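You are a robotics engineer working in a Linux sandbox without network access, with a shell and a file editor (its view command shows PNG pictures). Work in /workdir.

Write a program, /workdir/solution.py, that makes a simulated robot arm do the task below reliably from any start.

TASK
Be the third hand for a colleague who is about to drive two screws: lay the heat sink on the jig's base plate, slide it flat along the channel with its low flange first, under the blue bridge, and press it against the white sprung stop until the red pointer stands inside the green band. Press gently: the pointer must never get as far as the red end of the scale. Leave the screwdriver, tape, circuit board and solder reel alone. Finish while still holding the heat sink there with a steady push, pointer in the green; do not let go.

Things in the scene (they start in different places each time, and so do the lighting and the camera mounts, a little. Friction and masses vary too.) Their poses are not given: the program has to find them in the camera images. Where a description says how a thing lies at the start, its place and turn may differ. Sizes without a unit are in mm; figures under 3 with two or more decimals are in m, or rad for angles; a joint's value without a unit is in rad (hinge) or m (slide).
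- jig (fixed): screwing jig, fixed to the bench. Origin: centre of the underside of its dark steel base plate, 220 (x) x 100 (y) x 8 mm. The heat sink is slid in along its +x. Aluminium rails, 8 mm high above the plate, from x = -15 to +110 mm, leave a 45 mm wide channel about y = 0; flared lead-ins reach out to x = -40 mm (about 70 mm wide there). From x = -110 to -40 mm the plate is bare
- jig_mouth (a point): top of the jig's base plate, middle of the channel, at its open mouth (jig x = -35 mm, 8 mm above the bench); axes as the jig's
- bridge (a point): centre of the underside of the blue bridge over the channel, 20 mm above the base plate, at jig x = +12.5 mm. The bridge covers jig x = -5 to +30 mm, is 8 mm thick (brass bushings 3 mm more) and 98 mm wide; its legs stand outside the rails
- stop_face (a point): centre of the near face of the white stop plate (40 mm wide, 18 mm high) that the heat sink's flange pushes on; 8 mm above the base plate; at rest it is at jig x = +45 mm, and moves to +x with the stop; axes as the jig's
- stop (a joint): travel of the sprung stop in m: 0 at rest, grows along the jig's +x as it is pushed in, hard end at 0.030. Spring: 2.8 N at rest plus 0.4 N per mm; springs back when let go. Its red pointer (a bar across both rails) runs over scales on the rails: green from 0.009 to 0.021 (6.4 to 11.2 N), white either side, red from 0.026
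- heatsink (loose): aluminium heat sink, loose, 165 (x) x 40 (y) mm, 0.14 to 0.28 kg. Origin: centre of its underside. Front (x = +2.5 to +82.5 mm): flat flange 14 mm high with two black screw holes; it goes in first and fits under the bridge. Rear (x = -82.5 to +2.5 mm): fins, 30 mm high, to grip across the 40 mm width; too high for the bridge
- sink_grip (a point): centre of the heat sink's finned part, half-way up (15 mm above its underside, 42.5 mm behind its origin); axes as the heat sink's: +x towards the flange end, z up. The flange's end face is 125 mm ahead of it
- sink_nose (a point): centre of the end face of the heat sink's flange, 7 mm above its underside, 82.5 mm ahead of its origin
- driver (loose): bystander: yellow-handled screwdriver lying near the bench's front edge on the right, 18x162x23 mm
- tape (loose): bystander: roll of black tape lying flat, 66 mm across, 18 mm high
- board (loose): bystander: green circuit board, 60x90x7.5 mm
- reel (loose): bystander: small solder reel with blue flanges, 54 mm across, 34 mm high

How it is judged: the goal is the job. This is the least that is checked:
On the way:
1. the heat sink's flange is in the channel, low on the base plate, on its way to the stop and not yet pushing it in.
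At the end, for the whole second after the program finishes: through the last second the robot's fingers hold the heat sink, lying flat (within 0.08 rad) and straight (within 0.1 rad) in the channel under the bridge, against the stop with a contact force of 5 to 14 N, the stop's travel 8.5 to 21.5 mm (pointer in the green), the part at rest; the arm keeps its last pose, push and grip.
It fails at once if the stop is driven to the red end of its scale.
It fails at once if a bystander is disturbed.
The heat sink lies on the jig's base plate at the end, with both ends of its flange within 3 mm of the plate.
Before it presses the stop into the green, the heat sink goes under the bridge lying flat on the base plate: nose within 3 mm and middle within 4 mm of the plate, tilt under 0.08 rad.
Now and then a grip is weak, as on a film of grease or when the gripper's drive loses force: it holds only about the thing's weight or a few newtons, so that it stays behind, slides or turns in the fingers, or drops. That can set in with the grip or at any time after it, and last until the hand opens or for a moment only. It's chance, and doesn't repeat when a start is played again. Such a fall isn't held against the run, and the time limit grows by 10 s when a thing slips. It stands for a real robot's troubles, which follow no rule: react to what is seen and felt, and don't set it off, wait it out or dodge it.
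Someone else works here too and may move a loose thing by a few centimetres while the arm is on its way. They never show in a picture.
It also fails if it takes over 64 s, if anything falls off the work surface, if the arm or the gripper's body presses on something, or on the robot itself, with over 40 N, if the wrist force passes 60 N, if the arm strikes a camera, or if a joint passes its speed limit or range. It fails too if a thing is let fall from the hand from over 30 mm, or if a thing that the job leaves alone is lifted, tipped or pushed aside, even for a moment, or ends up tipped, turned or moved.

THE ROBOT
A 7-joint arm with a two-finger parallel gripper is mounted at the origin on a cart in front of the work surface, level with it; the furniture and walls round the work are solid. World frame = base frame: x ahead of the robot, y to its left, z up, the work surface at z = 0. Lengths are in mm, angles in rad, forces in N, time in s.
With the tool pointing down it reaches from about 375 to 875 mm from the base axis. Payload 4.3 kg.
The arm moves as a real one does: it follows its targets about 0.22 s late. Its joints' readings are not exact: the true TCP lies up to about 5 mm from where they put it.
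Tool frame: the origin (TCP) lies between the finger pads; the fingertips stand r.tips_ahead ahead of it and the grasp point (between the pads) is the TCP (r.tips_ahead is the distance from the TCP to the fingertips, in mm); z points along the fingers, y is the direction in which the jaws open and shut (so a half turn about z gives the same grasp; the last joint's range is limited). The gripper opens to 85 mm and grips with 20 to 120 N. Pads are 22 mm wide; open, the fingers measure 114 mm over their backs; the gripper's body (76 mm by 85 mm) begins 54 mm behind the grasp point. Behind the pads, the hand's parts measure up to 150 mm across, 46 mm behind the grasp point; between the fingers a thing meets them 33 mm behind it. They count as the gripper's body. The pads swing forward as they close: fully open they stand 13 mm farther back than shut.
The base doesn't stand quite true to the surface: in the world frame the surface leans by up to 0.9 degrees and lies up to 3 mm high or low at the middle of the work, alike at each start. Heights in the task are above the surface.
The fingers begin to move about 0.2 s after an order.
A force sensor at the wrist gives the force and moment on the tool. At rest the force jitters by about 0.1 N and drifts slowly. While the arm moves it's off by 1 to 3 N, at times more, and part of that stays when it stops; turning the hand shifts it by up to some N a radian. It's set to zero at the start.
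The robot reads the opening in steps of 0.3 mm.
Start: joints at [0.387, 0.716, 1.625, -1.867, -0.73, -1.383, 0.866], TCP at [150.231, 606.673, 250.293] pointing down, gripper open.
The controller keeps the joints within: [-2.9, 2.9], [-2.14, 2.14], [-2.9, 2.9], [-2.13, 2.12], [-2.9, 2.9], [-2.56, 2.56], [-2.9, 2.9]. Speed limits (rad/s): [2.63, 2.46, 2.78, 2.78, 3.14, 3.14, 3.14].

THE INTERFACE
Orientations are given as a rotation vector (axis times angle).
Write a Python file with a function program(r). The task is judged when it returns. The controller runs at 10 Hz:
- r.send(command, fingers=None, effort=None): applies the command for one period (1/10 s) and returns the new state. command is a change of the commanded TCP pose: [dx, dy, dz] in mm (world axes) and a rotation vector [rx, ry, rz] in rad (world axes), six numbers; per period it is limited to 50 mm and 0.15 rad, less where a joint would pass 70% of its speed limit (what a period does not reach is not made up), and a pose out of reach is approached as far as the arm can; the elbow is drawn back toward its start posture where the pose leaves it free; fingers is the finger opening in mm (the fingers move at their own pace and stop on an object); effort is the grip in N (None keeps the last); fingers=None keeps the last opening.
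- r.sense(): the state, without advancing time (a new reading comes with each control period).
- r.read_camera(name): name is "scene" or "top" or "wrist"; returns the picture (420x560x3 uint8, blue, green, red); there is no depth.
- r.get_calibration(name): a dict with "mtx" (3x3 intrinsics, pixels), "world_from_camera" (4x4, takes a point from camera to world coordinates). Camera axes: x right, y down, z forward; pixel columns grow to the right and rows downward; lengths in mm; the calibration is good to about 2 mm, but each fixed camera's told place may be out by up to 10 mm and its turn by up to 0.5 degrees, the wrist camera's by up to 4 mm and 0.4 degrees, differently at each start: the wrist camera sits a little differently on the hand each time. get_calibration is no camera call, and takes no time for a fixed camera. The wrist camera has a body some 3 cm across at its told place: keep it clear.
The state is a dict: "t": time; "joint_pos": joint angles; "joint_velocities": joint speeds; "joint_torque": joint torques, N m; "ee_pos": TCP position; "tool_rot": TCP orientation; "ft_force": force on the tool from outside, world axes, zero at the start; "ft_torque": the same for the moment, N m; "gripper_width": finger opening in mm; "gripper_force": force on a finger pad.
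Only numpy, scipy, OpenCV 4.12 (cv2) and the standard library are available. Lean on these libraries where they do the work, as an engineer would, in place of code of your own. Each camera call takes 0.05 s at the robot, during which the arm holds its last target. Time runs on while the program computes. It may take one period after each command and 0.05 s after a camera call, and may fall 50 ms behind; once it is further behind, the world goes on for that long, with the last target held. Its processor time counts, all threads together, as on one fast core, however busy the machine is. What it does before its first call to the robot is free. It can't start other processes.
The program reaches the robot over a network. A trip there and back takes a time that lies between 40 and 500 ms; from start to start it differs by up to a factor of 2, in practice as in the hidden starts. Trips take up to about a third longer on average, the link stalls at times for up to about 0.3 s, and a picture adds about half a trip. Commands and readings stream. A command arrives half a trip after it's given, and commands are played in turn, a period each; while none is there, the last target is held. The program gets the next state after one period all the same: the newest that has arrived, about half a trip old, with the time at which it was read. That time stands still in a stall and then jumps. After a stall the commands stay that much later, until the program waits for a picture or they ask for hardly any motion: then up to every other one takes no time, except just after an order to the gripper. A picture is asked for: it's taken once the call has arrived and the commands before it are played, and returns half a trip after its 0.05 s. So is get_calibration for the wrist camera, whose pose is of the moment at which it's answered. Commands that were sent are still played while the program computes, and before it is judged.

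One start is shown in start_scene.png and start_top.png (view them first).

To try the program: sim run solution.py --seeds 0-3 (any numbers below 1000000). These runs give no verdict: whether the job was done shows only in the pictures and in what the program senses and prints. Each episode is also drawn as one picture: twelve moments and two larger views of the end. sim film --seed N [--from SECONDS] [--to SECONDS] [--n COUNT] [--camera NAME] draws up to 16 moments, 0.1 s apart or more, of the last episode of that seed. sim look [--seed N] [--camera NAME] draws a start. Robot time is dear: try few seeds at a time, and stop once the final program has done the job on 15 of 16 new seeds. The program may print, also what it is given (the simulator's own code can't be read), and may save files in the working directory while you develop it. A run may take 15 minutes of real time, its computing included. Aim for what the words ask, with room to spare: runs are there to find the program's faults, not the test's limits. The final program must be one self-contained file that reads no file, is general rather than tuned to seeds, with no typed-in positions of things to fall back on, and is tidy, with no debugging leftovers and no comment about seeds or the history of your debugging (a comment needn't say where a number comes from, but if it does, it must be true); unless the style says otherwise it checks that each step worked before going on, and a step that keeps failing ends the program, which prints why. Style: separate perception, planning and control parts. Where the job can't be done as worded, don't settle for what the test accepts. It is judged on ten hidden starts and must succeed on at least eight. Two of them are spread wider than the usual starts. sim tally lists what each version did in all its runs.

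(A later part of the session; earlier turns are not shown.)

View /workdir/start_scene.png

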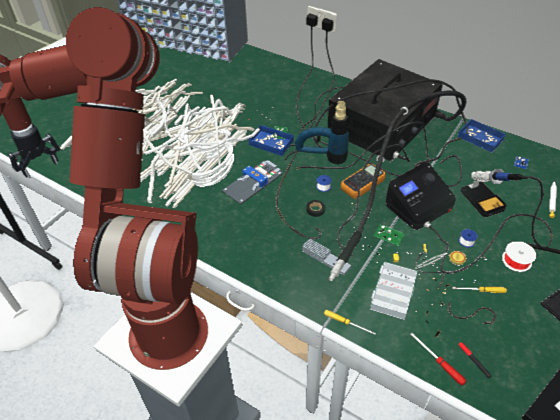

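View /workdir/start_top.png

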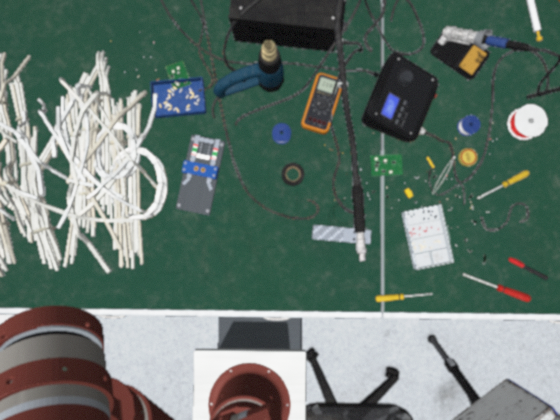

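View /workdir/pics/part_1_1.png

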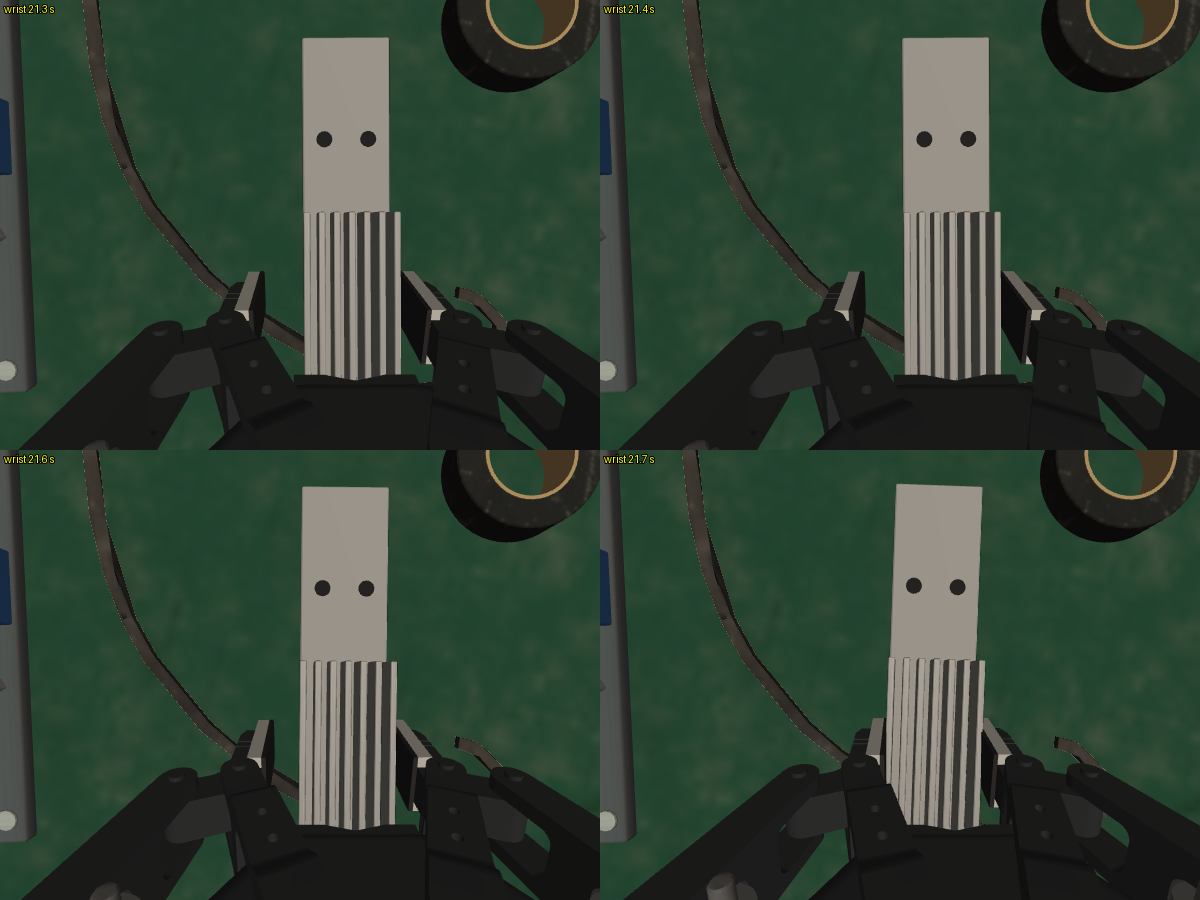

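```bash
cd /workdir; python3 - <<'E'
s=open('probe.py').read()
s=s[:s.index("    T=.26")]+'''    T=0
    def save(): pickle.dump((log,pics),open('d/p1.pkl','wb'))
    def show(n):
        for c,s in log[-n:]: print('  ',round(s['t'],2),s['ee_pos'],s['ft_force'],s['ft_torque'],round(s['gripper_width'],1),round(s['gripper_force'],1))
    move(j-30*ex(jy)+140*Z,rot(jy,T),v=300);pic()
    move(j-10*ex(jy)+75*Z,rot(jy,T));pic()
    move(sc-10*ex(sy)+140*Z,rot(sy,T));pic()
    move(sc+140*Z,rot(sy-2.4,0));pic()
    wait(1,fingers=60)
    sc=sc-4*ex(sy+1.57);sy-=.02
    move(sc-25*ex(sy)+70*Z,rot(sy,T));pic()
    move(sc-25*ex(sy)+28*Z,rot(sy,T),v=100);pic();save()
    wait(7,fingers=45,effort=20);wait(10,fingers=30,effort=20);show(17);pic();save()
    move(sc-25*ex(sy)+36*Z,rot(sy,T));show(12);pic()
    wait(8,fingers=30,effort=80);show(8);pic();save()
    move(sc-25*ex(sy)+80*Z,rot(sy,T))
    move(j-80*ex(jy)+80*Z,rot(jy,T));pic()
    move(j-130*ex(jy)+60*Z,rot(jy,T));pic();save()
    move(j-230*ex(jy)+60*Z,rot(jy,T),v=100);pic();save()
'''
open('probe.py','w').write(s)
E
sim run probe.py --seeds 1; python3 -c "
import cv2,numpy as np,pickle
l,p=pickle.load(open('d/p1.pkl','rb'));I=[x[1] for x in p[3:]];I+=[I[0]*0]*12
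cv2.imwrite('m.png',np.vstack([np.hstack(I[k*3:k*3+3]) for k in range(4)]))"
```

View /workdir/m.png

```text
seed 1: ran (40.38 s)
  peaks (forces smoothed over 0.04 s; joint_speed as a share of its limit): {'wrist_N': 23.18, 'joint_speed': 0.53}
  printed:
    pic 0.0 0.275 0.275
    pic 0.275 0.7083 0.7083
    pic 0.7083 1.15 1.3833
    [571.283 126.111   0.   ] [594.984 -88.209   0.   ] 0.2538391672237404
    5.87 [0.947 0.659 1.18 ] [-0.125  0.504  0.581 -1.963 -0.386 -0.782  0.416] [-2.124 -0.108  0.035] [ 0.009  0.014 -0.001] 85.33999999999999 0.0
    pic 5.8667 6.325 6.575
    8.07 [2.322 1.536 2.323] [-0.11   0.639  0.566 -1.953 -0.527 -0.693  0.52 ] [-2.472  0.333  0.167] [ 0.008  0.016 -0.007] 85.33999999999999 0.0
    pic 8.0667 8.5417 8.8
    11.01 [ 2.794 -0.207  2.614] [-0.625  0.563  0.778 -1.912 -0.515 -0.871  0.163] [-2.068 -0.166  0.051] [-0.003  0.002 -0.012] 85.33999999999999 0.0
    pic 11.0083 11.4583 11.6917
    15.68 [-0.03   0.029 -0.052] [-0.632  0.582  0.801 -1.896 -0.533 -0.89   2.58 ] [-2.036  3.877 -0.088] [ 0.025  0.016 -0.078] 85.33999999999999 0.0
    pic 15.675 16.1083 16.375
    20.48 [-0.28   0.661 -0.447] [-0.948  0.798  1.222 -2.12  -0.961 -0.961  0.596] [-2.109 -0.119 -0.253] [-0.003 -0.003  0.003] 59.989 0.0
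    pic 20.475 20.875 21.1333
    22.95 [ 0.375 -0.275  0.55 ] [-0.895  0.856  1.119 -2.119 -1.054 -0.898  0.636] [-2.059  0.151  0.381] [0.012 0.009 0.008] 59.989 0.0
    pic 22.95 23.3917 23.6833
       23.77 [571.81  -97.861  28.022] [-2.035  0.113  0.293] [ 0.001  0.016 -0.001] 60.0 0.0
       23.88 [571.809 -97.864  28.019] [-2.11   0.132  0.331] [ 0.007  0.006 -0.002] 60.0 0.0
       23.98 [571.804 -97.866  28.016] [-2.055 -0.025  0.244] [ 0.005  0.007 -0.006] 60.0 0.0
       24.07 [571.807 -97.865  28.019] [-2.176  0.087  0.287] [ 0.009 -0.007  0.011] 60.0 0.0
       24.17 [571.814 -97.9    28.027] [-2.629 -3.127  1.725] [-0.428  0.053 -0.006] 53.0 0.7
       24.27 [571.833 -97.892  28.027] [-1.714 -0.949  1.517] [-0.208 -0.073  0.004] 44.9 0.5
       24.36 [571.831 -97.895  28.027] [-1.864 -0.858  1.339] [-0.207 -0.05   0.01 ] 44.9 0.5
       24.48 [571.836 -97.895  28.029] [-1.841 -0.791  1.337] [-0.195 -0.039 -0.007] 44.9 0.5
       24.57 [571.835 -97.889  28.028] [-1.95  -0.864  1.352] [-0.2   -0.048  0.001] 44.9 0.5
       24.67 [571.832 -97.892  28.028] [-1.892 -0.855  1.422] [-0.193 -0.047  0.003] 44.9 0.5
       24.77 [571.835 -97.89   28.028] [-1.751 -0.879  1.437] [-0.205 -0.036  0.003] 44.9 0.5
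       24.88 [571.838 -97.896  28.027] [-2.15  -1.672  1.502] [-0.299 -0.023 -0.016] 41.4 0.6
       24.97 [571.88  -97.895  28.071] [-5.57   1.289 23.081] [ 0.18   0.632 -0.128] 39.7 20.7
       25.07 [571.879 -97.889  28.07 ] [-5.484  0.908 23.139] [ 0.11   0.618 -0.125] 39.7 20.7
       25.16 [571.88  -97.891  28.072] [-5.53   0.926 23.033] [ 0.104  0.62  -0.124] 39.7 20.7
       25.28 [571.883 -97.89   28.073] [-5.374  0.931 23.083] [ 0.124  0.632 -0.133] 39.7 20.7
       25.38 [571.881 -97.89   28.071] [-5.518  0.888 23.134] [ 0.121  0.636 -0.121] 39.7 20.7
    pic 25.3833 25.8583 26.0833
    27.3 [ 0.008 -0.129 -0.148] [-0.901  0.842  1.131 -2.12  -1.033 -0.904  0.625] [-2.133 -0.193 -2.421] [-0.002  0.062 -0.01 ] 39.658 20.391131043434143
       26.21 [571.88  -97.891  28.071] [-5.415  0.997 23.062] [ 0.11   0.63  -0.125] 39.7 20.7
       26.3 [571.883 -97.891  28.073] [-5.581  0.948 23.15 ] [ 0.118  0.636 -0.129] 39.7 20.7
       26.39 [571.878 -97.892  28.071] [-5.57   0.936 23.132] [ 0.112  0.628 -0.123] 39.7 20.7
       26.5 [571.881 -97.889  28.071] [-5.596  1.01  23.094] [ 0.102  0.619 -0.113] 39.7 20.7
       26.57 [571.882 -97.895  28.072] [-5.49   1.029 23.067] [ 0.12   0.63  -0.122] 39.7 20.7
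       26.71 [571.582 -97.824  28.521] [-2.338 -0.303 -2.247] [-0.016  0.056 -0.024] 39.7 20.4
       26.8 [571.36  -96.267  30.214] [-2.65  -0.527 -2.178] [-0.029  0.072 -0.014] 39.7 20.4
       26.8 [571.36  -96.267  30.214] [-2.65  -0.527 -2.178] [-0.029  0.072 -0.014] 39.7 20.4
       27.0 [572.785 -95.652  35.423] [-2.033 -0.033 -1.89 ] [-0.001  0.053 -0.003] 39.7 20.4
       27.1 [572.381 -96.934  35.918] [-2.172 -0.37  -2.239] [-0.025  0.055  0.004] 39.7 20.4
       27.21 [571.875 -97.703  35.868] [-2.082 -0.378 -2.436] [ 0.     0.049 -0.027] 39.7 20.4
       27.3 [571.674 -98.003  35.852] [-2.133 -0.193 -2.421] [-0.002  0.062 -0.01 ] 39.7 20.4
    pic 27.3 27.7167 27.9583
       28.04 [571.653 -97.718  36.003] [-2.131 -0.104 -2.259] [ 0.007  0.054 -0.002] 39.7 20.4
       28.15 [571.645 -97.72   36.   ] [-2.015 -0.026 -2.219] [-0.003  0.054  0.002] 39.7 20.4
       28.23 [571.642 -97.716  35.998] [-2.143 -0.118 -2.412] [-0.01   0.069 -0.005] 38.4 85.9
       28.35 [571.643 -97.723  35.998] [-2.069 -0.15  -2.27 ] [-0.005  0.048 -0.014] 38.4 85.9
       28.43 [571.647 -97.718  36.001] [-2.208 -0.23  -2.384] [-0.016  0.047 -0.003] 38.4 85.9
       28.56 [571.647 -97.718  36.001] [-2.023 -0.242 -2.315] [-0.002  0.058 -0.015] 38.4 85.9
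       28.65 [571.648 -97.719  36.002] [-2.207 -0.225 -2.259] [-0.014  0.06  -0.002] 38.4 85.9
       28.76 [571.645 -97.721  36.   ] [-2.07  -0.202 -2.34 ] [-0.021  0.06   0.007] 38.4 85.9
    pic 28.7583 29.175 29.425
    30.72 [-0.448 -0.334 -0.262] [-0.939  0.764  1.205 -2.111 -0.92  -0.949  0.565] [-2.101  0.211 -2.196] [-0.011  0.062 -0.01 ] 38.403 85.9196126461029
    32.81 [ 0.998 -1.388  0.185] [-0.056  0.548  0.466 -2.119 -0.448 -0.568  0.477] [-2.118 -0.166 -2.03 ] [-0.02   0.069 -0.012] 38.403 85.96956253051758
    pic 32.8083 33.2583 33.5
    34.9 [1.029 0.166 0.681] [ 0.236  0.588  0.097 -2.124 -0.126 -0.434  0.173] [-1.898 -0.595 -2.28 ] [-0.019  0.05   0.007] 38.403 86.00033640861511
    pic 34.9 35.35 35.575
    38.26 [1.081 0.083 0.275] [ 0.646  0.716 -0.479 -2.125  0.737 -0.467 -0.667] [-1.781 -0.172 -2.184] [-0.019  0.05  -0.021] 38.403 86.02351427078247
    pic 38.2583 38.7 38.9417
seed 1 drawn, picture: /workdir/pics/film_3_1.png
1 run
```

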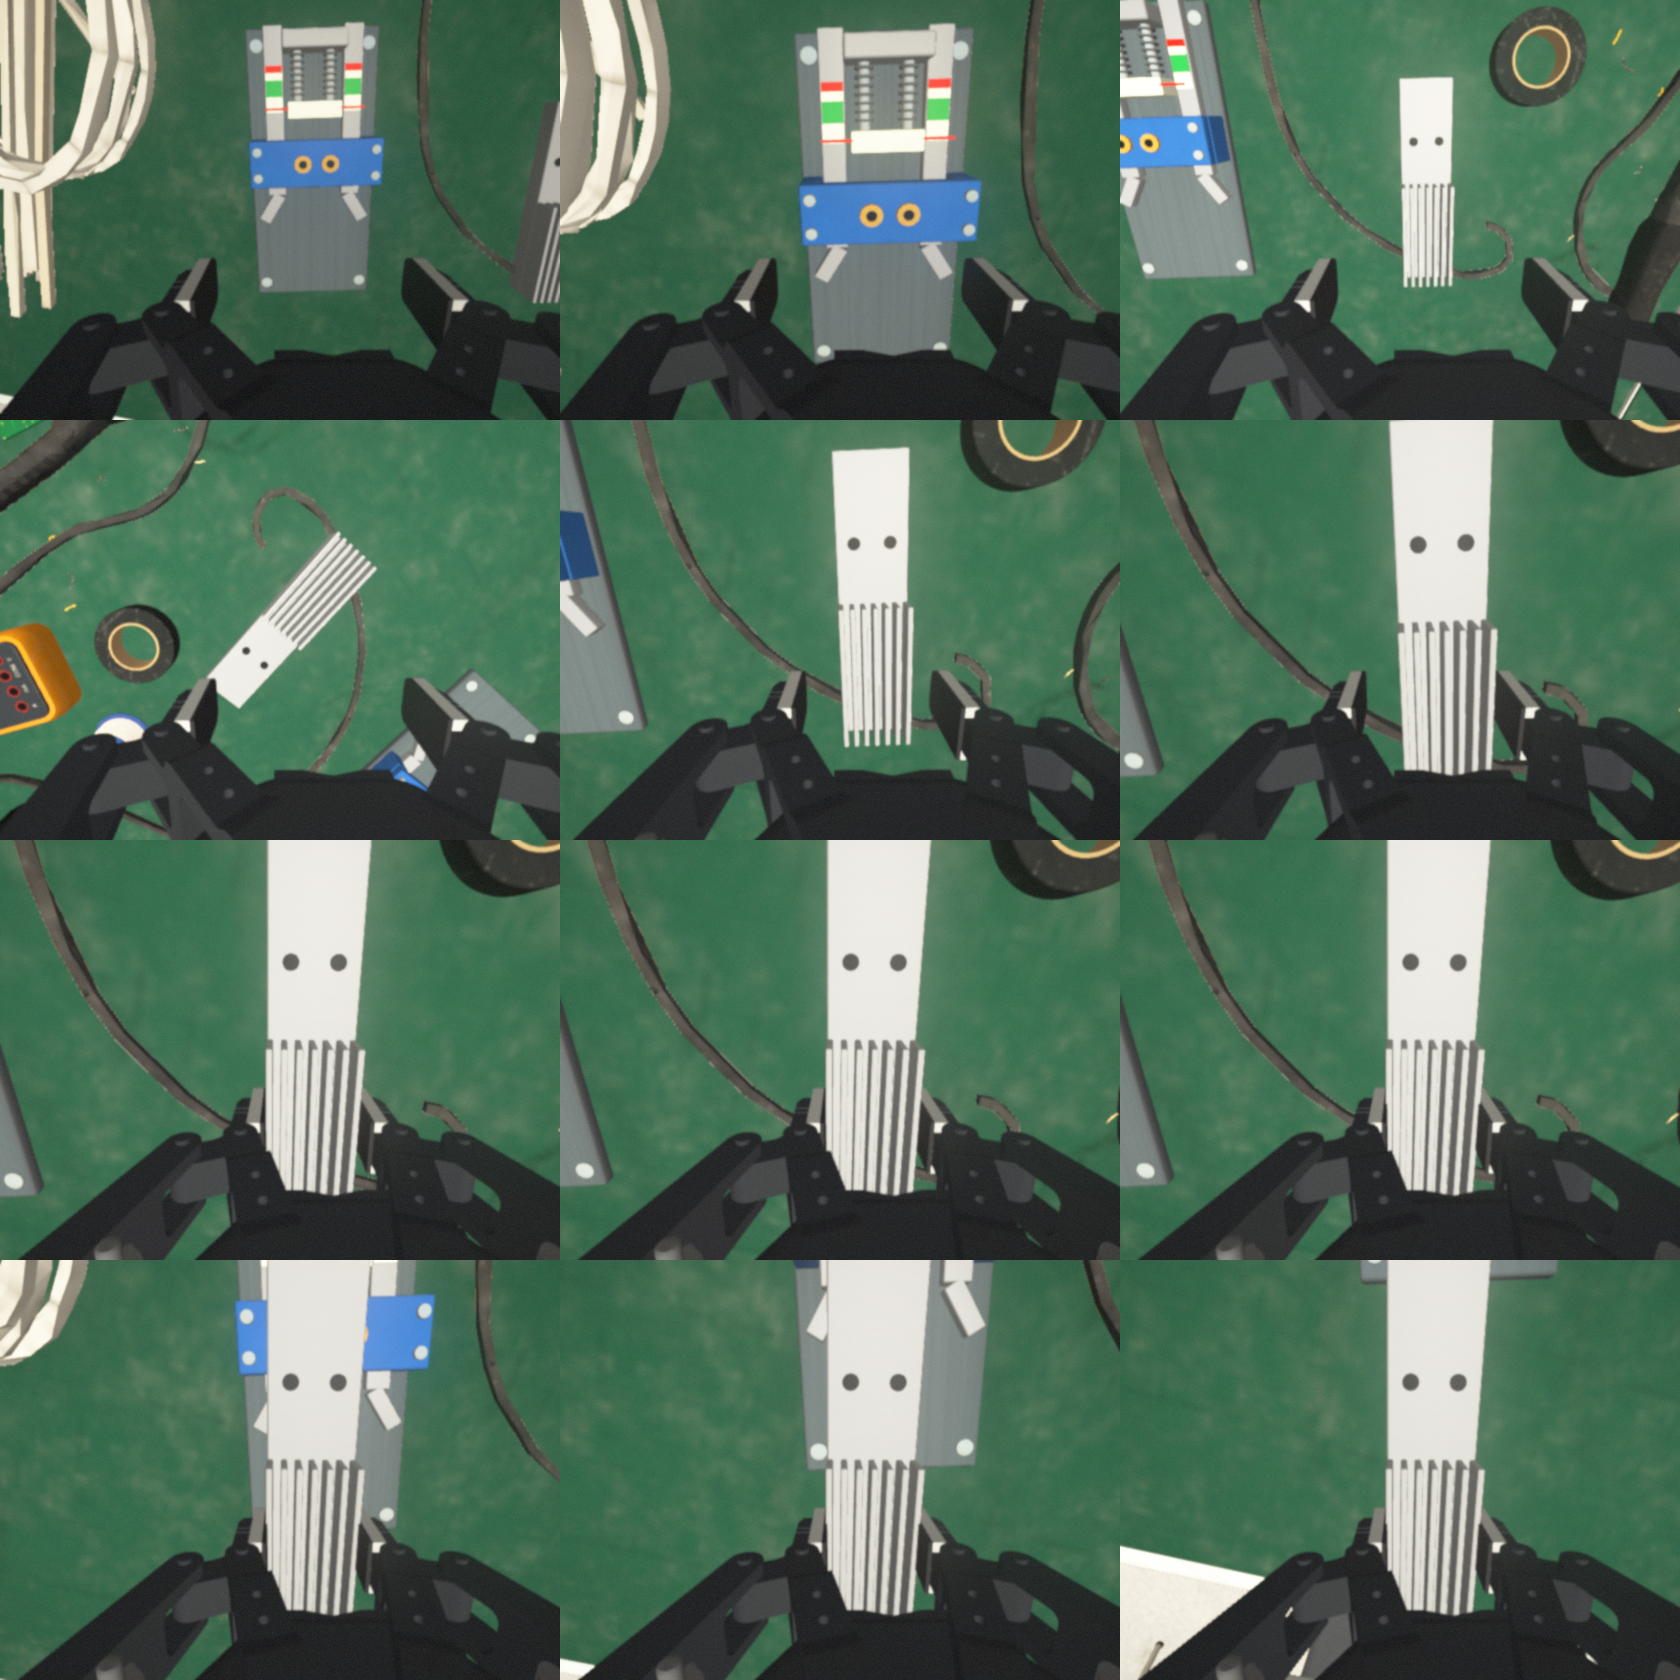

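```bash
cd /workdir; cat > an.py <<'E'
import cv2,numpy as np,pickle
from scipy.spatial.transform import Rotation as R
from scipy.optimize import least_squares
np.set_printoptions(precision=3,suppress=True,linewidth=170)
l,p=pickle.load(open('d/p1.pkl','rb'))
c=np.cumsum([x[0][:3] for x in l],0)+[150.231,606.673,250.293]
for i,(cm,s) in enumerate(l):
    if i>125 and (i%2==0 or i>290): print(i,round(s['t'],2),cm[:3],s['ee_pos'],s['joint_pos'],s['ft_force'])
Q=np.array([s['joint_pos'] for _,s in l]);P=np.array([s['ee_pos'] for _,s in l]);O=R.from_rotvec([s['tool_rot'] for _,s in l])
import itertools
best=[]
for sg in itertools.product([1,-1],repeat=7):
    r=R.identity(len(Q))
    for k in range(7): r=r*R.from_euler('zy'[k%2],sg[k]*Q[:,k])
    e=r.inv()*O; best.append(((e*e.mean().inv()).magnitude().mean(),sg,e.mean().as_rotvec()))
best.sort(key=lambda x:x[0]);print(best[:4])
sg=best[0][1];r=R.identity(len(Q));A=[r.as_matrix()]
for k in range(7): r=r*R.from_euler('zy'[k%2],sg[k]*Q[:,k]);A.append(r.as_matrix())
A=np.concatenate(A,2).reshape(-1,24);x=np.linalg.lstsq(A,P.ravel(),rcond=1e-6)[0];print(x.reshape(-1,3),np.abs(A@x-P.ravel()).max())
for n,im,c,s in p[2:]:
    T=np.eye(4);T[:3,:3]=R.from_rotvec(s['tool_rot']).as_matrix();T[:3,3]=s['ee_pos']
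    X=np.linalg.inv(T)@c['world_from_camera'];print(X[:3,3],R.from_matrix(X[:3,:3]).as_rotvec())
E
python3 an.py
```

```text
126 16.88 [-0.385 -0.159 -1.157] [595.092 -88.187 140.177] [-0.681  0.589  0.871 -1.916 -0.572 -0.905  2.621] [-2.149  3.938 -0.074]
128 17.07 [-0.588 -0.243 -1.765] [594.958 -87.984 139.618] [-0.695  0.592  0.891 -1.922 -0.582 -0.908  2.62 ] [-2.294  3.987 -0.171]
130 17.27 [-0.768 -0.317 -2.306] [594.357 -88.324 137.972] [-0.715  0.597  0.918 -1.933 -0.601 -0.912  2.584] [-2.141  3.495 -0.238]
132 17.47 [-0.919 -0.379 -2.758] [593.385 -88.731 135.163] [-0.739  0.606  0.952 -1.947 -0.625 -0.916  2.514] [-1.86   3.893  0.118]
134 17.68 [-1.034 -0.427 -3.104] [592.017 -89.303 131.075] [-0.768  0.618  0.991 -1.965 -0.655 -0.92   2.405] [-2.655  3.657  0.028]
136 17.87 [-1.11  -0.458 -3.331] [590.412 -89.986 126.336] [-0.795  0.633  1.029 -1.983 -0.687 -0.924  2.276] [-2.059  3.522  0.39 ]
138 18.07 [-1.143 -0.472 -3.429] [588.478 -90.732 120.66 ] [-0.825  0.651  1.07  -2.003 -0.724 -0.931  2.122] [-2.582  3.713  0.48 ]
140 18.24 [-1.132 -0.467 -3.396] [586.748 -91.568 115.509] [-0.851  0.669  1.107 -2.021 -0.758 -0.939  1.976] [-2.757  3.277  0.704]
142 18.46 [-1.077 -0.445 -3.233] [584.348 -92.464 108.363] [-0.885  0.696  1.153 -2.044 -0.803 -0.951  1.777] [-3.498  2.12   0.235]
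144 18.66 [-0.981 -0.405 -2.945] [582.028 -93.409 101.488] [-0.913  0.723  1.194 -2.064 -0.845 -0.965  1.584] [-3.352  1.449 -0.142]
146 18.86 [-0.848 -0.35  -2.544] [579.796 -94.298  94.775] [-0.937  0.75   1.227 -2.081 -0.883 -0.979  1.391] [-3.504  1.525  0.593]
148 19.07 [-0.682 -0.281 -2.045] [577.629 -95.148  88.186] [-0.955  0.774  1.251 -2.097 -0.916 -0.989  1.196] [-3.618  0.416 -0.323]
150 19.25 [-0.489 -0.202 -1.468] [575.897 -95.825  82.941] [-0.963  0.789  1.26  -2.106 -0.937 -0.992  1.036] [-2.26   0.342  0.369]
152 19.47 [-0.278 -0.115 -0.834] [574.019 -96.397  78.699] [-0.965  0.798  1.26  -2.114 -0.952 -0.992  0.868] [-2.837  0.128  0.153]
154 19.68 [-0.056 -0.023 -0.168] [572.29  -99.587  75.196] [-0.964  0.799  1.249 -2.117 -0.958 -0.984  0.739] [-3.249 -0.495  0.414]
156 19.88 [0. 0. 0.] [ 571.019 -100.598   72.262] [-0.96   0.799  1.236 -2.119 -0.961 -0.974  0.654] [-2.058 -0.129 -0.099]
158 20.04 [0. 0. 0.] [571.025 -99.488  70.579] [-0.955  0.799  1.229 -2.12  -0.961 -0.967  0.615] [-2.59  -0.     0.121]
160 20.27 [0. 0. 0.] [570.993 -97.679  69.302] [-0.949  0.799  1.223 -2.12  -0.961 -0.962  0.599] [-2.026  0.064 -0.188]
162 20.48 [0. 0. 0.] [571.386 -97.213  69.553] [-0.948  0.798  1.222 -2.12  -0.961 -0.961  0.596] [-2.109 -0.119 -0.253]
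164 21.34 [ 0.006 -0.015 -2.983] [571.591 -97.656  69.997] [-0.948  0.796  1.221 -2.12  -0.961 -0.96   0.595] [-2.269 -0.357  0.011]
166 21.54 [ 0.011 -0.03  -5.854] [571.585 -97.618  69.907] [-0.948  0.796  1.221 -2.12  -0.961 -0.96   0.595] [-2.126 -0.349  0.161]
168 21.76 [ 0.012 -0.033 -6.489] [572.53  -98.598  67.779] [-0.942  0.797  1.21  -2.12  -0.969 -0.953  0.596] [-2.059 -0.154  0.523]
170 21.93 [ 0.009 -0.024 -4.646] [572.19  -98.751  60.215] [-0.931  0.807  1.189 -2.12  -0.983 -0.941  0.602] [-2.496 -0.493 -0.171]
172 22.15 [ 0.002 -0.005 -1.028] [571.852 -97.627  46.847] [-0.915  0.827  1.159 -2.12  -1.009 -0.922  0.614] [-1.981  0.08  -0.12 ]
174 22.36 [0. 0. 0.] [571.524 -97.828  35.261] [-0.902  0.845  1.134 -2.12  -1.035 -0.907  0.626] [-2.298 -0.295 -0.018]
176 22.55 [0. 0. 0.] [571.618 -97.601  29.561] [-0.897  0.855  1.123 -2.12  -1.049 -0.9    0.633] [-2.199 -0.107 -0.022]
178 22.75 [0. 0. 0.] [572.008 -97.86   28.689] [-0.896  0.856  1.12  -2.119 -1.053 -0.898  0.635] [-2.134 -0.029  0.172]
180 22.95 [0. 0. 0.] [572.041 -98.15   28.55 ] [-0.895  0.856  1.119 -2.119 -1.054 -0.898  0.636] [-2.059  0.151  0.381]
182 23.88 [0. 0. 0.] [571.809 -97.864  28.019] [-0.895  0.857  1.119 -2.119 -1.054 -0.898  0.636] [-2.11   0.132  0.331]
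184 24.07 [0. 0. 0.] [571.807 -97.865  28.019] [-0.895  0.857  1.119 -2.119 -1.054 -0.898  0.636] [-2.176  0.087  0.287]
186 24.27 [0. 0. 0.] [571.833 -97.892  28.027] [-0.895  0.857  1.119 -2.119 -1.054 -0.898  0.636] [-1.714 -0.949  1.517]
188 24.48 [0. 0. 0.] [571.836 -97.895  28.029] [-0.895  0.857  1.119 -2.119 -1.054 -0.898  0.636] [-1.841 -0.791  1.337]
190 24.67 [0. 0. 0.] [571.832 -97.892  28.028] [-0.895  0.857  1.119 -2.119 -1.054 -0.898  0.636] [-1.892 -0.855  1.422]
192 24.88 [0. 0. 0.] [571.838 -97.896  28.027] [-0.895  0.857  1.119 -2.119 -1.054 -0.898  0.636] [-2.15  -1.672  1.502]
194 25.07 [0. 0. 0.] [571.879 -97.889  28.07 ] [-0.895  0.857  1.119 -2.119 -1.054 -0.898  0.636] [-5.484  0.908 23.139]
196 25.28 [0. 0. 0.] [571.883 -97.89   28.073] [-0.895  0.857  1.119 -2.119 -1.054 -0.898  0.636] [-5.374  0.931 23.083]
198 26.21 [-0.032  0.002  1.161] [571.88  -97.891  28.071] [-0.895  0.857  1.119 -2.119 -1.054 -0.898  0.636] [-5.415  0.997 23.062]
200 26.39 [-0.076  0.005  2.803] [571.878 -97.892  28.071] [-0.895  0.857  1.119 -2.119 -1.054 -0.898  0.636] [-5.57   0.936 23.132]
202 26.57 [0. 0. 0.] [571.882 -97.895  28.072] [-0.895  0.857  1.119 -2.119 -1.054 -0.898  0.636] [-5.49   1.029 23.067]
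204 26.8 [0. 0. 0.] [571.36  -96.267  30.214] [-0.895  0.852  1.122 -2.12  -1.044 -0.898  0.63 ] [-2.65  -0.527 -2.178]
206 27.0 [0. 0. 0.] [572.785 -95.652  35.423] [-0.897  0.843  1.131 -2.12  -1.036 -0.902  0.626] [-2.033 -0.033 -1.89 ]
208 27.21 [0. 0. 0.] [571.875 -97.703  35.868] [-0.901  0.842  1.131 -2.12  -1.034 -0.904  0.625] [-2.082 -0.378 -2.436]
210 28.04 [0. 0. 0.] [571.653 -97.718  36.003] [-0.901  0.842  1.132 -2.12  -1.033 -0.905  0.624] [-2.131 -0.104 -2.259]
212 28.23 [0. 0. 0.] [571.642 -97.716  35.998] [-0.901  0.842  1.132 -2.12  -1.033 -0.905  0.624] [-2.143 -0.118 -2.412]
214 28.43 [0. 0. 0.] [571.647 -97.718  36.001] [-0.901  0.842  1.132 -2.12  -1.033 -0.905  0.624] [-2.208 -0.23  -2.384]
216 28.65 [0. 0. 0.] [571.648 -97.719  36.002] [-0.901  0.842  1.132 -2.12  -1.033 -0.905  0.624] [-2.207 -0.225 -2.259]
218 29.52 [ 0.002 -0.015  4.202] [571.645 -97.721  36.001] [-0.901  0.842  1.132 -2.12  -1.033 -0.905  0.624] [-2.124 -0.212 -2.225]
220 29.73 [ 0.006 -0.047 13.597] [571.648 -97.722  36.001] [-0.901  0.842  1.132 -2.12  -1.033 -0.905  0.624] [-2.043 -0.189 -2.242]
222 29.92 [ 0.002 -0.015  4.202] [570.741 -97.671  38.704] [-0.904  0.837  1.137 -2.12  -1.023 -0.909  0.619] [-2.185 -0.667 -2.602]
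224 30.12 [0. 0. 0.] [569.53  -97.138  55.504] [-0.918  0.806  1.167 -2.12  -0.978 -0.925  0.596] [-2.484 -0.026 -2.344]
226 30.3 [0. 0. 0.] [570.268 -97.927  74.702] [-0.934  0.771  1.198 -2.118 -0.937 -0.942  0.575] [-2.043  0.205 -1.303]
228 30.52 [0. 0. 0.] [571.528 -99.204  79.505] [-0.939  0.764  1.204 -2.112 -0.923 -0.948  0.567] [-1.887 -0.12  -2.316]
230 30.72 [0. 0. 0.] [571.218 -98.208  79.738] [-0.939  0.764  1.205 -2.111 -0.92  -0.949  0.565] [-2.101  0.211 -2.196]
232 30.92 [-3.302  8.709  0.011] [571.28  -97.79   79.881] [-0.939  0.764  1.206 -2.111 -0.92  -0.949  0.565] [-1.911 -0.121 -2.19 ]
234 31.12 [-6.969 18.383  0.024] [571.545 -97.737  80.027] [-0.939  0.764  1.206 -2.111 -0.919 -0.949  0.565] [-1.858 -0.3   -2.348]
236 31.31 [-9.04  23.846  0.031] [570.143 -91.482  78.977] [-0.916  0.75   1.177 -2.111 -0.899 -0.922  0.558] [-1.818 -0.438 -2.415]
238 31.52 [-9.04  23.846  0.031] [561.056 -66.259  78.692] [-0.78   0.678  1.022 -2.112 -0.813 -0.819  0.521] [-1.722 -0.047 -2.831]
240 31.71 [-6.969 18.383  0.024] [546.901 -30.023  79.772] [-0.591  0.614  0.837 -2.114 -0.704 -0.722  0.479] [-2.901 -0.69  -2.301]
242 31.92 [-3.302  8.709  0.011] [529.277  19.907  80.696] [-0.368  0.573  0.655 -2.114 -0.587 -0.642  0.452] [-1.796 -0.229 -2.213]
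244 32.08 [0. 0. 0.] [516.295  55.606  80.883] [-0.228  0.559  0.561 -2.114 -0.52  -0.605  0.45 ] [-2.588  0.251 -3.456]
246 32.33 [0. 0. 0.] [501.824  94.529  81.066] [-0.091  0.55   0.485 -2.114 -0.463 -0.578  0.465] [-2.671  0.614 -2.294]
248 32.51 [0. 0. 0.] [498.128 104.235  80.96 ] [-0.061  0.549  0.47  -2.115 -0.451 -0.571  0.474] [-2.116  0.017 -2.08 ]
250 32.7 [0. 0. 0.] [495.277 104.057  80.186] [-0.057  0.548  0.467 -2.119 -0.448 -0.569  0.476] [-2.363 -0.344 -1.999]
252 33.6 [-3.238 -0.867 -1.347] [493.99  105.639  80.106] [-0.052  0.548  0.465 -2.121 -0.448 -0.568  0.478] [-2.283 -0.38  -2.151]
254 33.8 [-12.085  -3.234  -5.027] [493.986 105.65   80.106] [-0.052  0.548  0.465 -2.121 -0.448 -0.568  0.478] [-2.117 -0.383 -2.137]
256 33.98 [-8.847 -2.367 -3.68 ] [492.545 105.914  79.503] [-0.04   0.548  0.449 -2.121 -0.435 -0.56   0.464] [-1.559 -0.381 -2.204]
258 34.18 [0. 0. 0.] [480.02  101.822  75.601] [ 0.048  0.55   0.334 -2.121 -0.348 -0.516  0.381] [-2.105 -0.381 -2.345]
260 34.39 [0. 0. 0.] [457.512  94.705  66.784] [ 0.177  0.57   0.17  -2.123 -0.207 -0.461  0.252] [-3.029 -0.509 -2.547]
262 34.59 [0. 0. 0.] [448.135  93.408  62.479] [ 0.233  0.584  0.104 -2.124 -0.141 -0.439  0.19 ] [-2.439 -0.446 -2.052]
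264 34.78 [0. 0. 0.] [447.004  94.588  61.033] [ 0.236  0.587  0.101 -2.124 -0.128 -0.434  0.175] [-2.255 -0.181 -2.314]
266 35.67 [-0.661 -0.176 -0.001] [445.909  92.62   60.12 ] [ 0.24   0.589  0.093 -2.124 -0.124 -0.433  0.171] [-2.32  -0.222 -1.974]
268 35.88 [-3.214 -0.858 -0.004] [445.905  92.607  60.116] [ 0.24   0.589  0.093 -2.124 -0.124 -0.433  0.171] [-2.219 -0.199 -1.986]
270 36.07 [-5.419 -1.446 -0.006] [445.468  92.686  60.141] [ 0.242  0.589  0.092 -2.124 -0.121 -0.433  0.167] [-2.277 -0.089 -1.979]
272 36.27 [-7.037 -1.878 -0.008] [442.027  91.685  60.068] [ 0.258  0.591  0.07  -2.124 -0.093 -0.429  0.14 ] [-2.139 -0.1   -2.207]
274 36.47 [-7.892 -2.106 -0.009] [434.46   89.486  60.082] [ 0.295  0.596  0.024 -2.124 -0.033 -0.422  0.084] [-2.209 -0.569 -1.882]
276 36.65 [-7.892 -2.106 -0.009] [423.97   86.822  60.09 ] [ 0.343  0.603 -0.037 -2.124  0.052 -0.416  0.003] [-2.221 -0.093 -1.977]
278 36.86 [-7.037 -1.878 -0.008] [409.179  82.814  60.123] [ 0.408  0.616 -0.122 -2.124  0.177 -0.411 -0.115] [-2.331 -0.329 -2.424]
280 37.08 [-5.419 -1.446 -0.006] [393.262  78.295  60.158] [ 0.478  0.635 -0.218 -2.124  0.324 -0.411 -0.257] [-2.173 -0.38  -1.937]
282 37.27 [-3.214 -0.858 -0.004] [380.161  73.885  60.213] [ 0.538  0.657 -0.305 -2.124  0.461 -0.416 -0.391] [-2.212 -0.118 -1.688]
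284 37.46 [-0.661 -0.176 -0.001] [368.23   70.433  60.253] [ 0.585  0.679 -0.377 -2.124  0.574 -0.43  -0.503] [-1.848 -0.07  -1.628]
286 37.67 [0. 0. 0.] [358.561  67.531  60.282] [ 0.625  0.701 -0.44  -2.124  0.673 -0.447 -0.6  ] [-2.173 -0.154 -2.127]
288 37.83 [0. 0. 0.] [353.799  66.512  60.22 ] [ 0.642  0.712 -0.469 -2.124  0.716 -0.458 -0.644] [-2.166 -0.193 -1.825]
290 38.08 [0. 0. 0.] [350.389  67.376  60.004] [ 0.646  0.716 -0.477 -2.125  0.734 -0.466 -0.665] [-2.155 -0.021 -2.152]
291 38.17 [0. 0. 0.] [350.153  67.309  60.14 ] [ 0.646  0.716 -0.478 -2.125  0.736 -0.467 -0.667] [-2.176 -0.106 -1.906]
292 38.26 [0. 0. 0.] [350.095  67.066  60.275] [ 0.646  0.716 -0.479 -2.125  0.737 -0.467 -0.667] [-1.781 -0.172 -2.184]
[(np.float64(4.2971686700124095e-16), (1, 1, 1, -1, 1, -1, 1), array([0.   , 0.   , 3.142])), (np.float64(0.0066994745543097105), (1, -1, 1, 1, 1, 1, 1), array([ 0.001, -0.003,  3.142])), (np.float64(0.4679055328263013), (1, -1, 1, -1, -1, 1, -1), array([-2.789, -0.592, -1.029])), (np.float64(0.4680373794747957), (1, 1, 1, 1, -1, -1, -1), array([ 2.787,  0.592, -1.03 ]))]
[[  0.      0.    182.325]
 [ -0.     55.25  182.325]
 [ -0.     55.25  246.055]
 [  0.    -45.    246.055]
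 [ -0.    -45.    195.63 ]
 [  0.    -34.6   195.63 ]
 [ -0.    -34.6   176.93 ]
 [  0.      0.    176.93 ]] 7.247535904753022e-13
[  66.927  -17.343 -124.946] [-0.211 -0.212  1.561]
[  66.923  -17.34  -124.94 ] [-0.211 -0.212  1.561]
[  66.936  -17.342 -124.95 ] [-0.211 -0.212  1.561]
[  66.928  -17.35  -124.942] [-0.211 -0.212  1.561]
[  66.929  -17.339 -124.936] [-0.211 -0.212  1.561]
[  66.926  -17.342 -124.943] [-0.211 -0.212  1.561]
[  66.927  -17.343 -124.943] [-0.211 -0.212  1.561]
[  66.924  -17.341 -124.943] [-0.211 -0.212  1.561]
[  66.926  -17.342 -124.944] [-0.211 -0.212  1.561]
[  66.926  -17.344 -124.943] [-0.211 -0.212  1.561]
[  66.925  -17.341 -124.941] [-0.211 -0.212  1.561]
[  66.933  -17.369 -124.942] [-0.211 -0.212  1.561]
[  66.925  -17.343 -124.943] [-0.211 -0.212  1.561]
```

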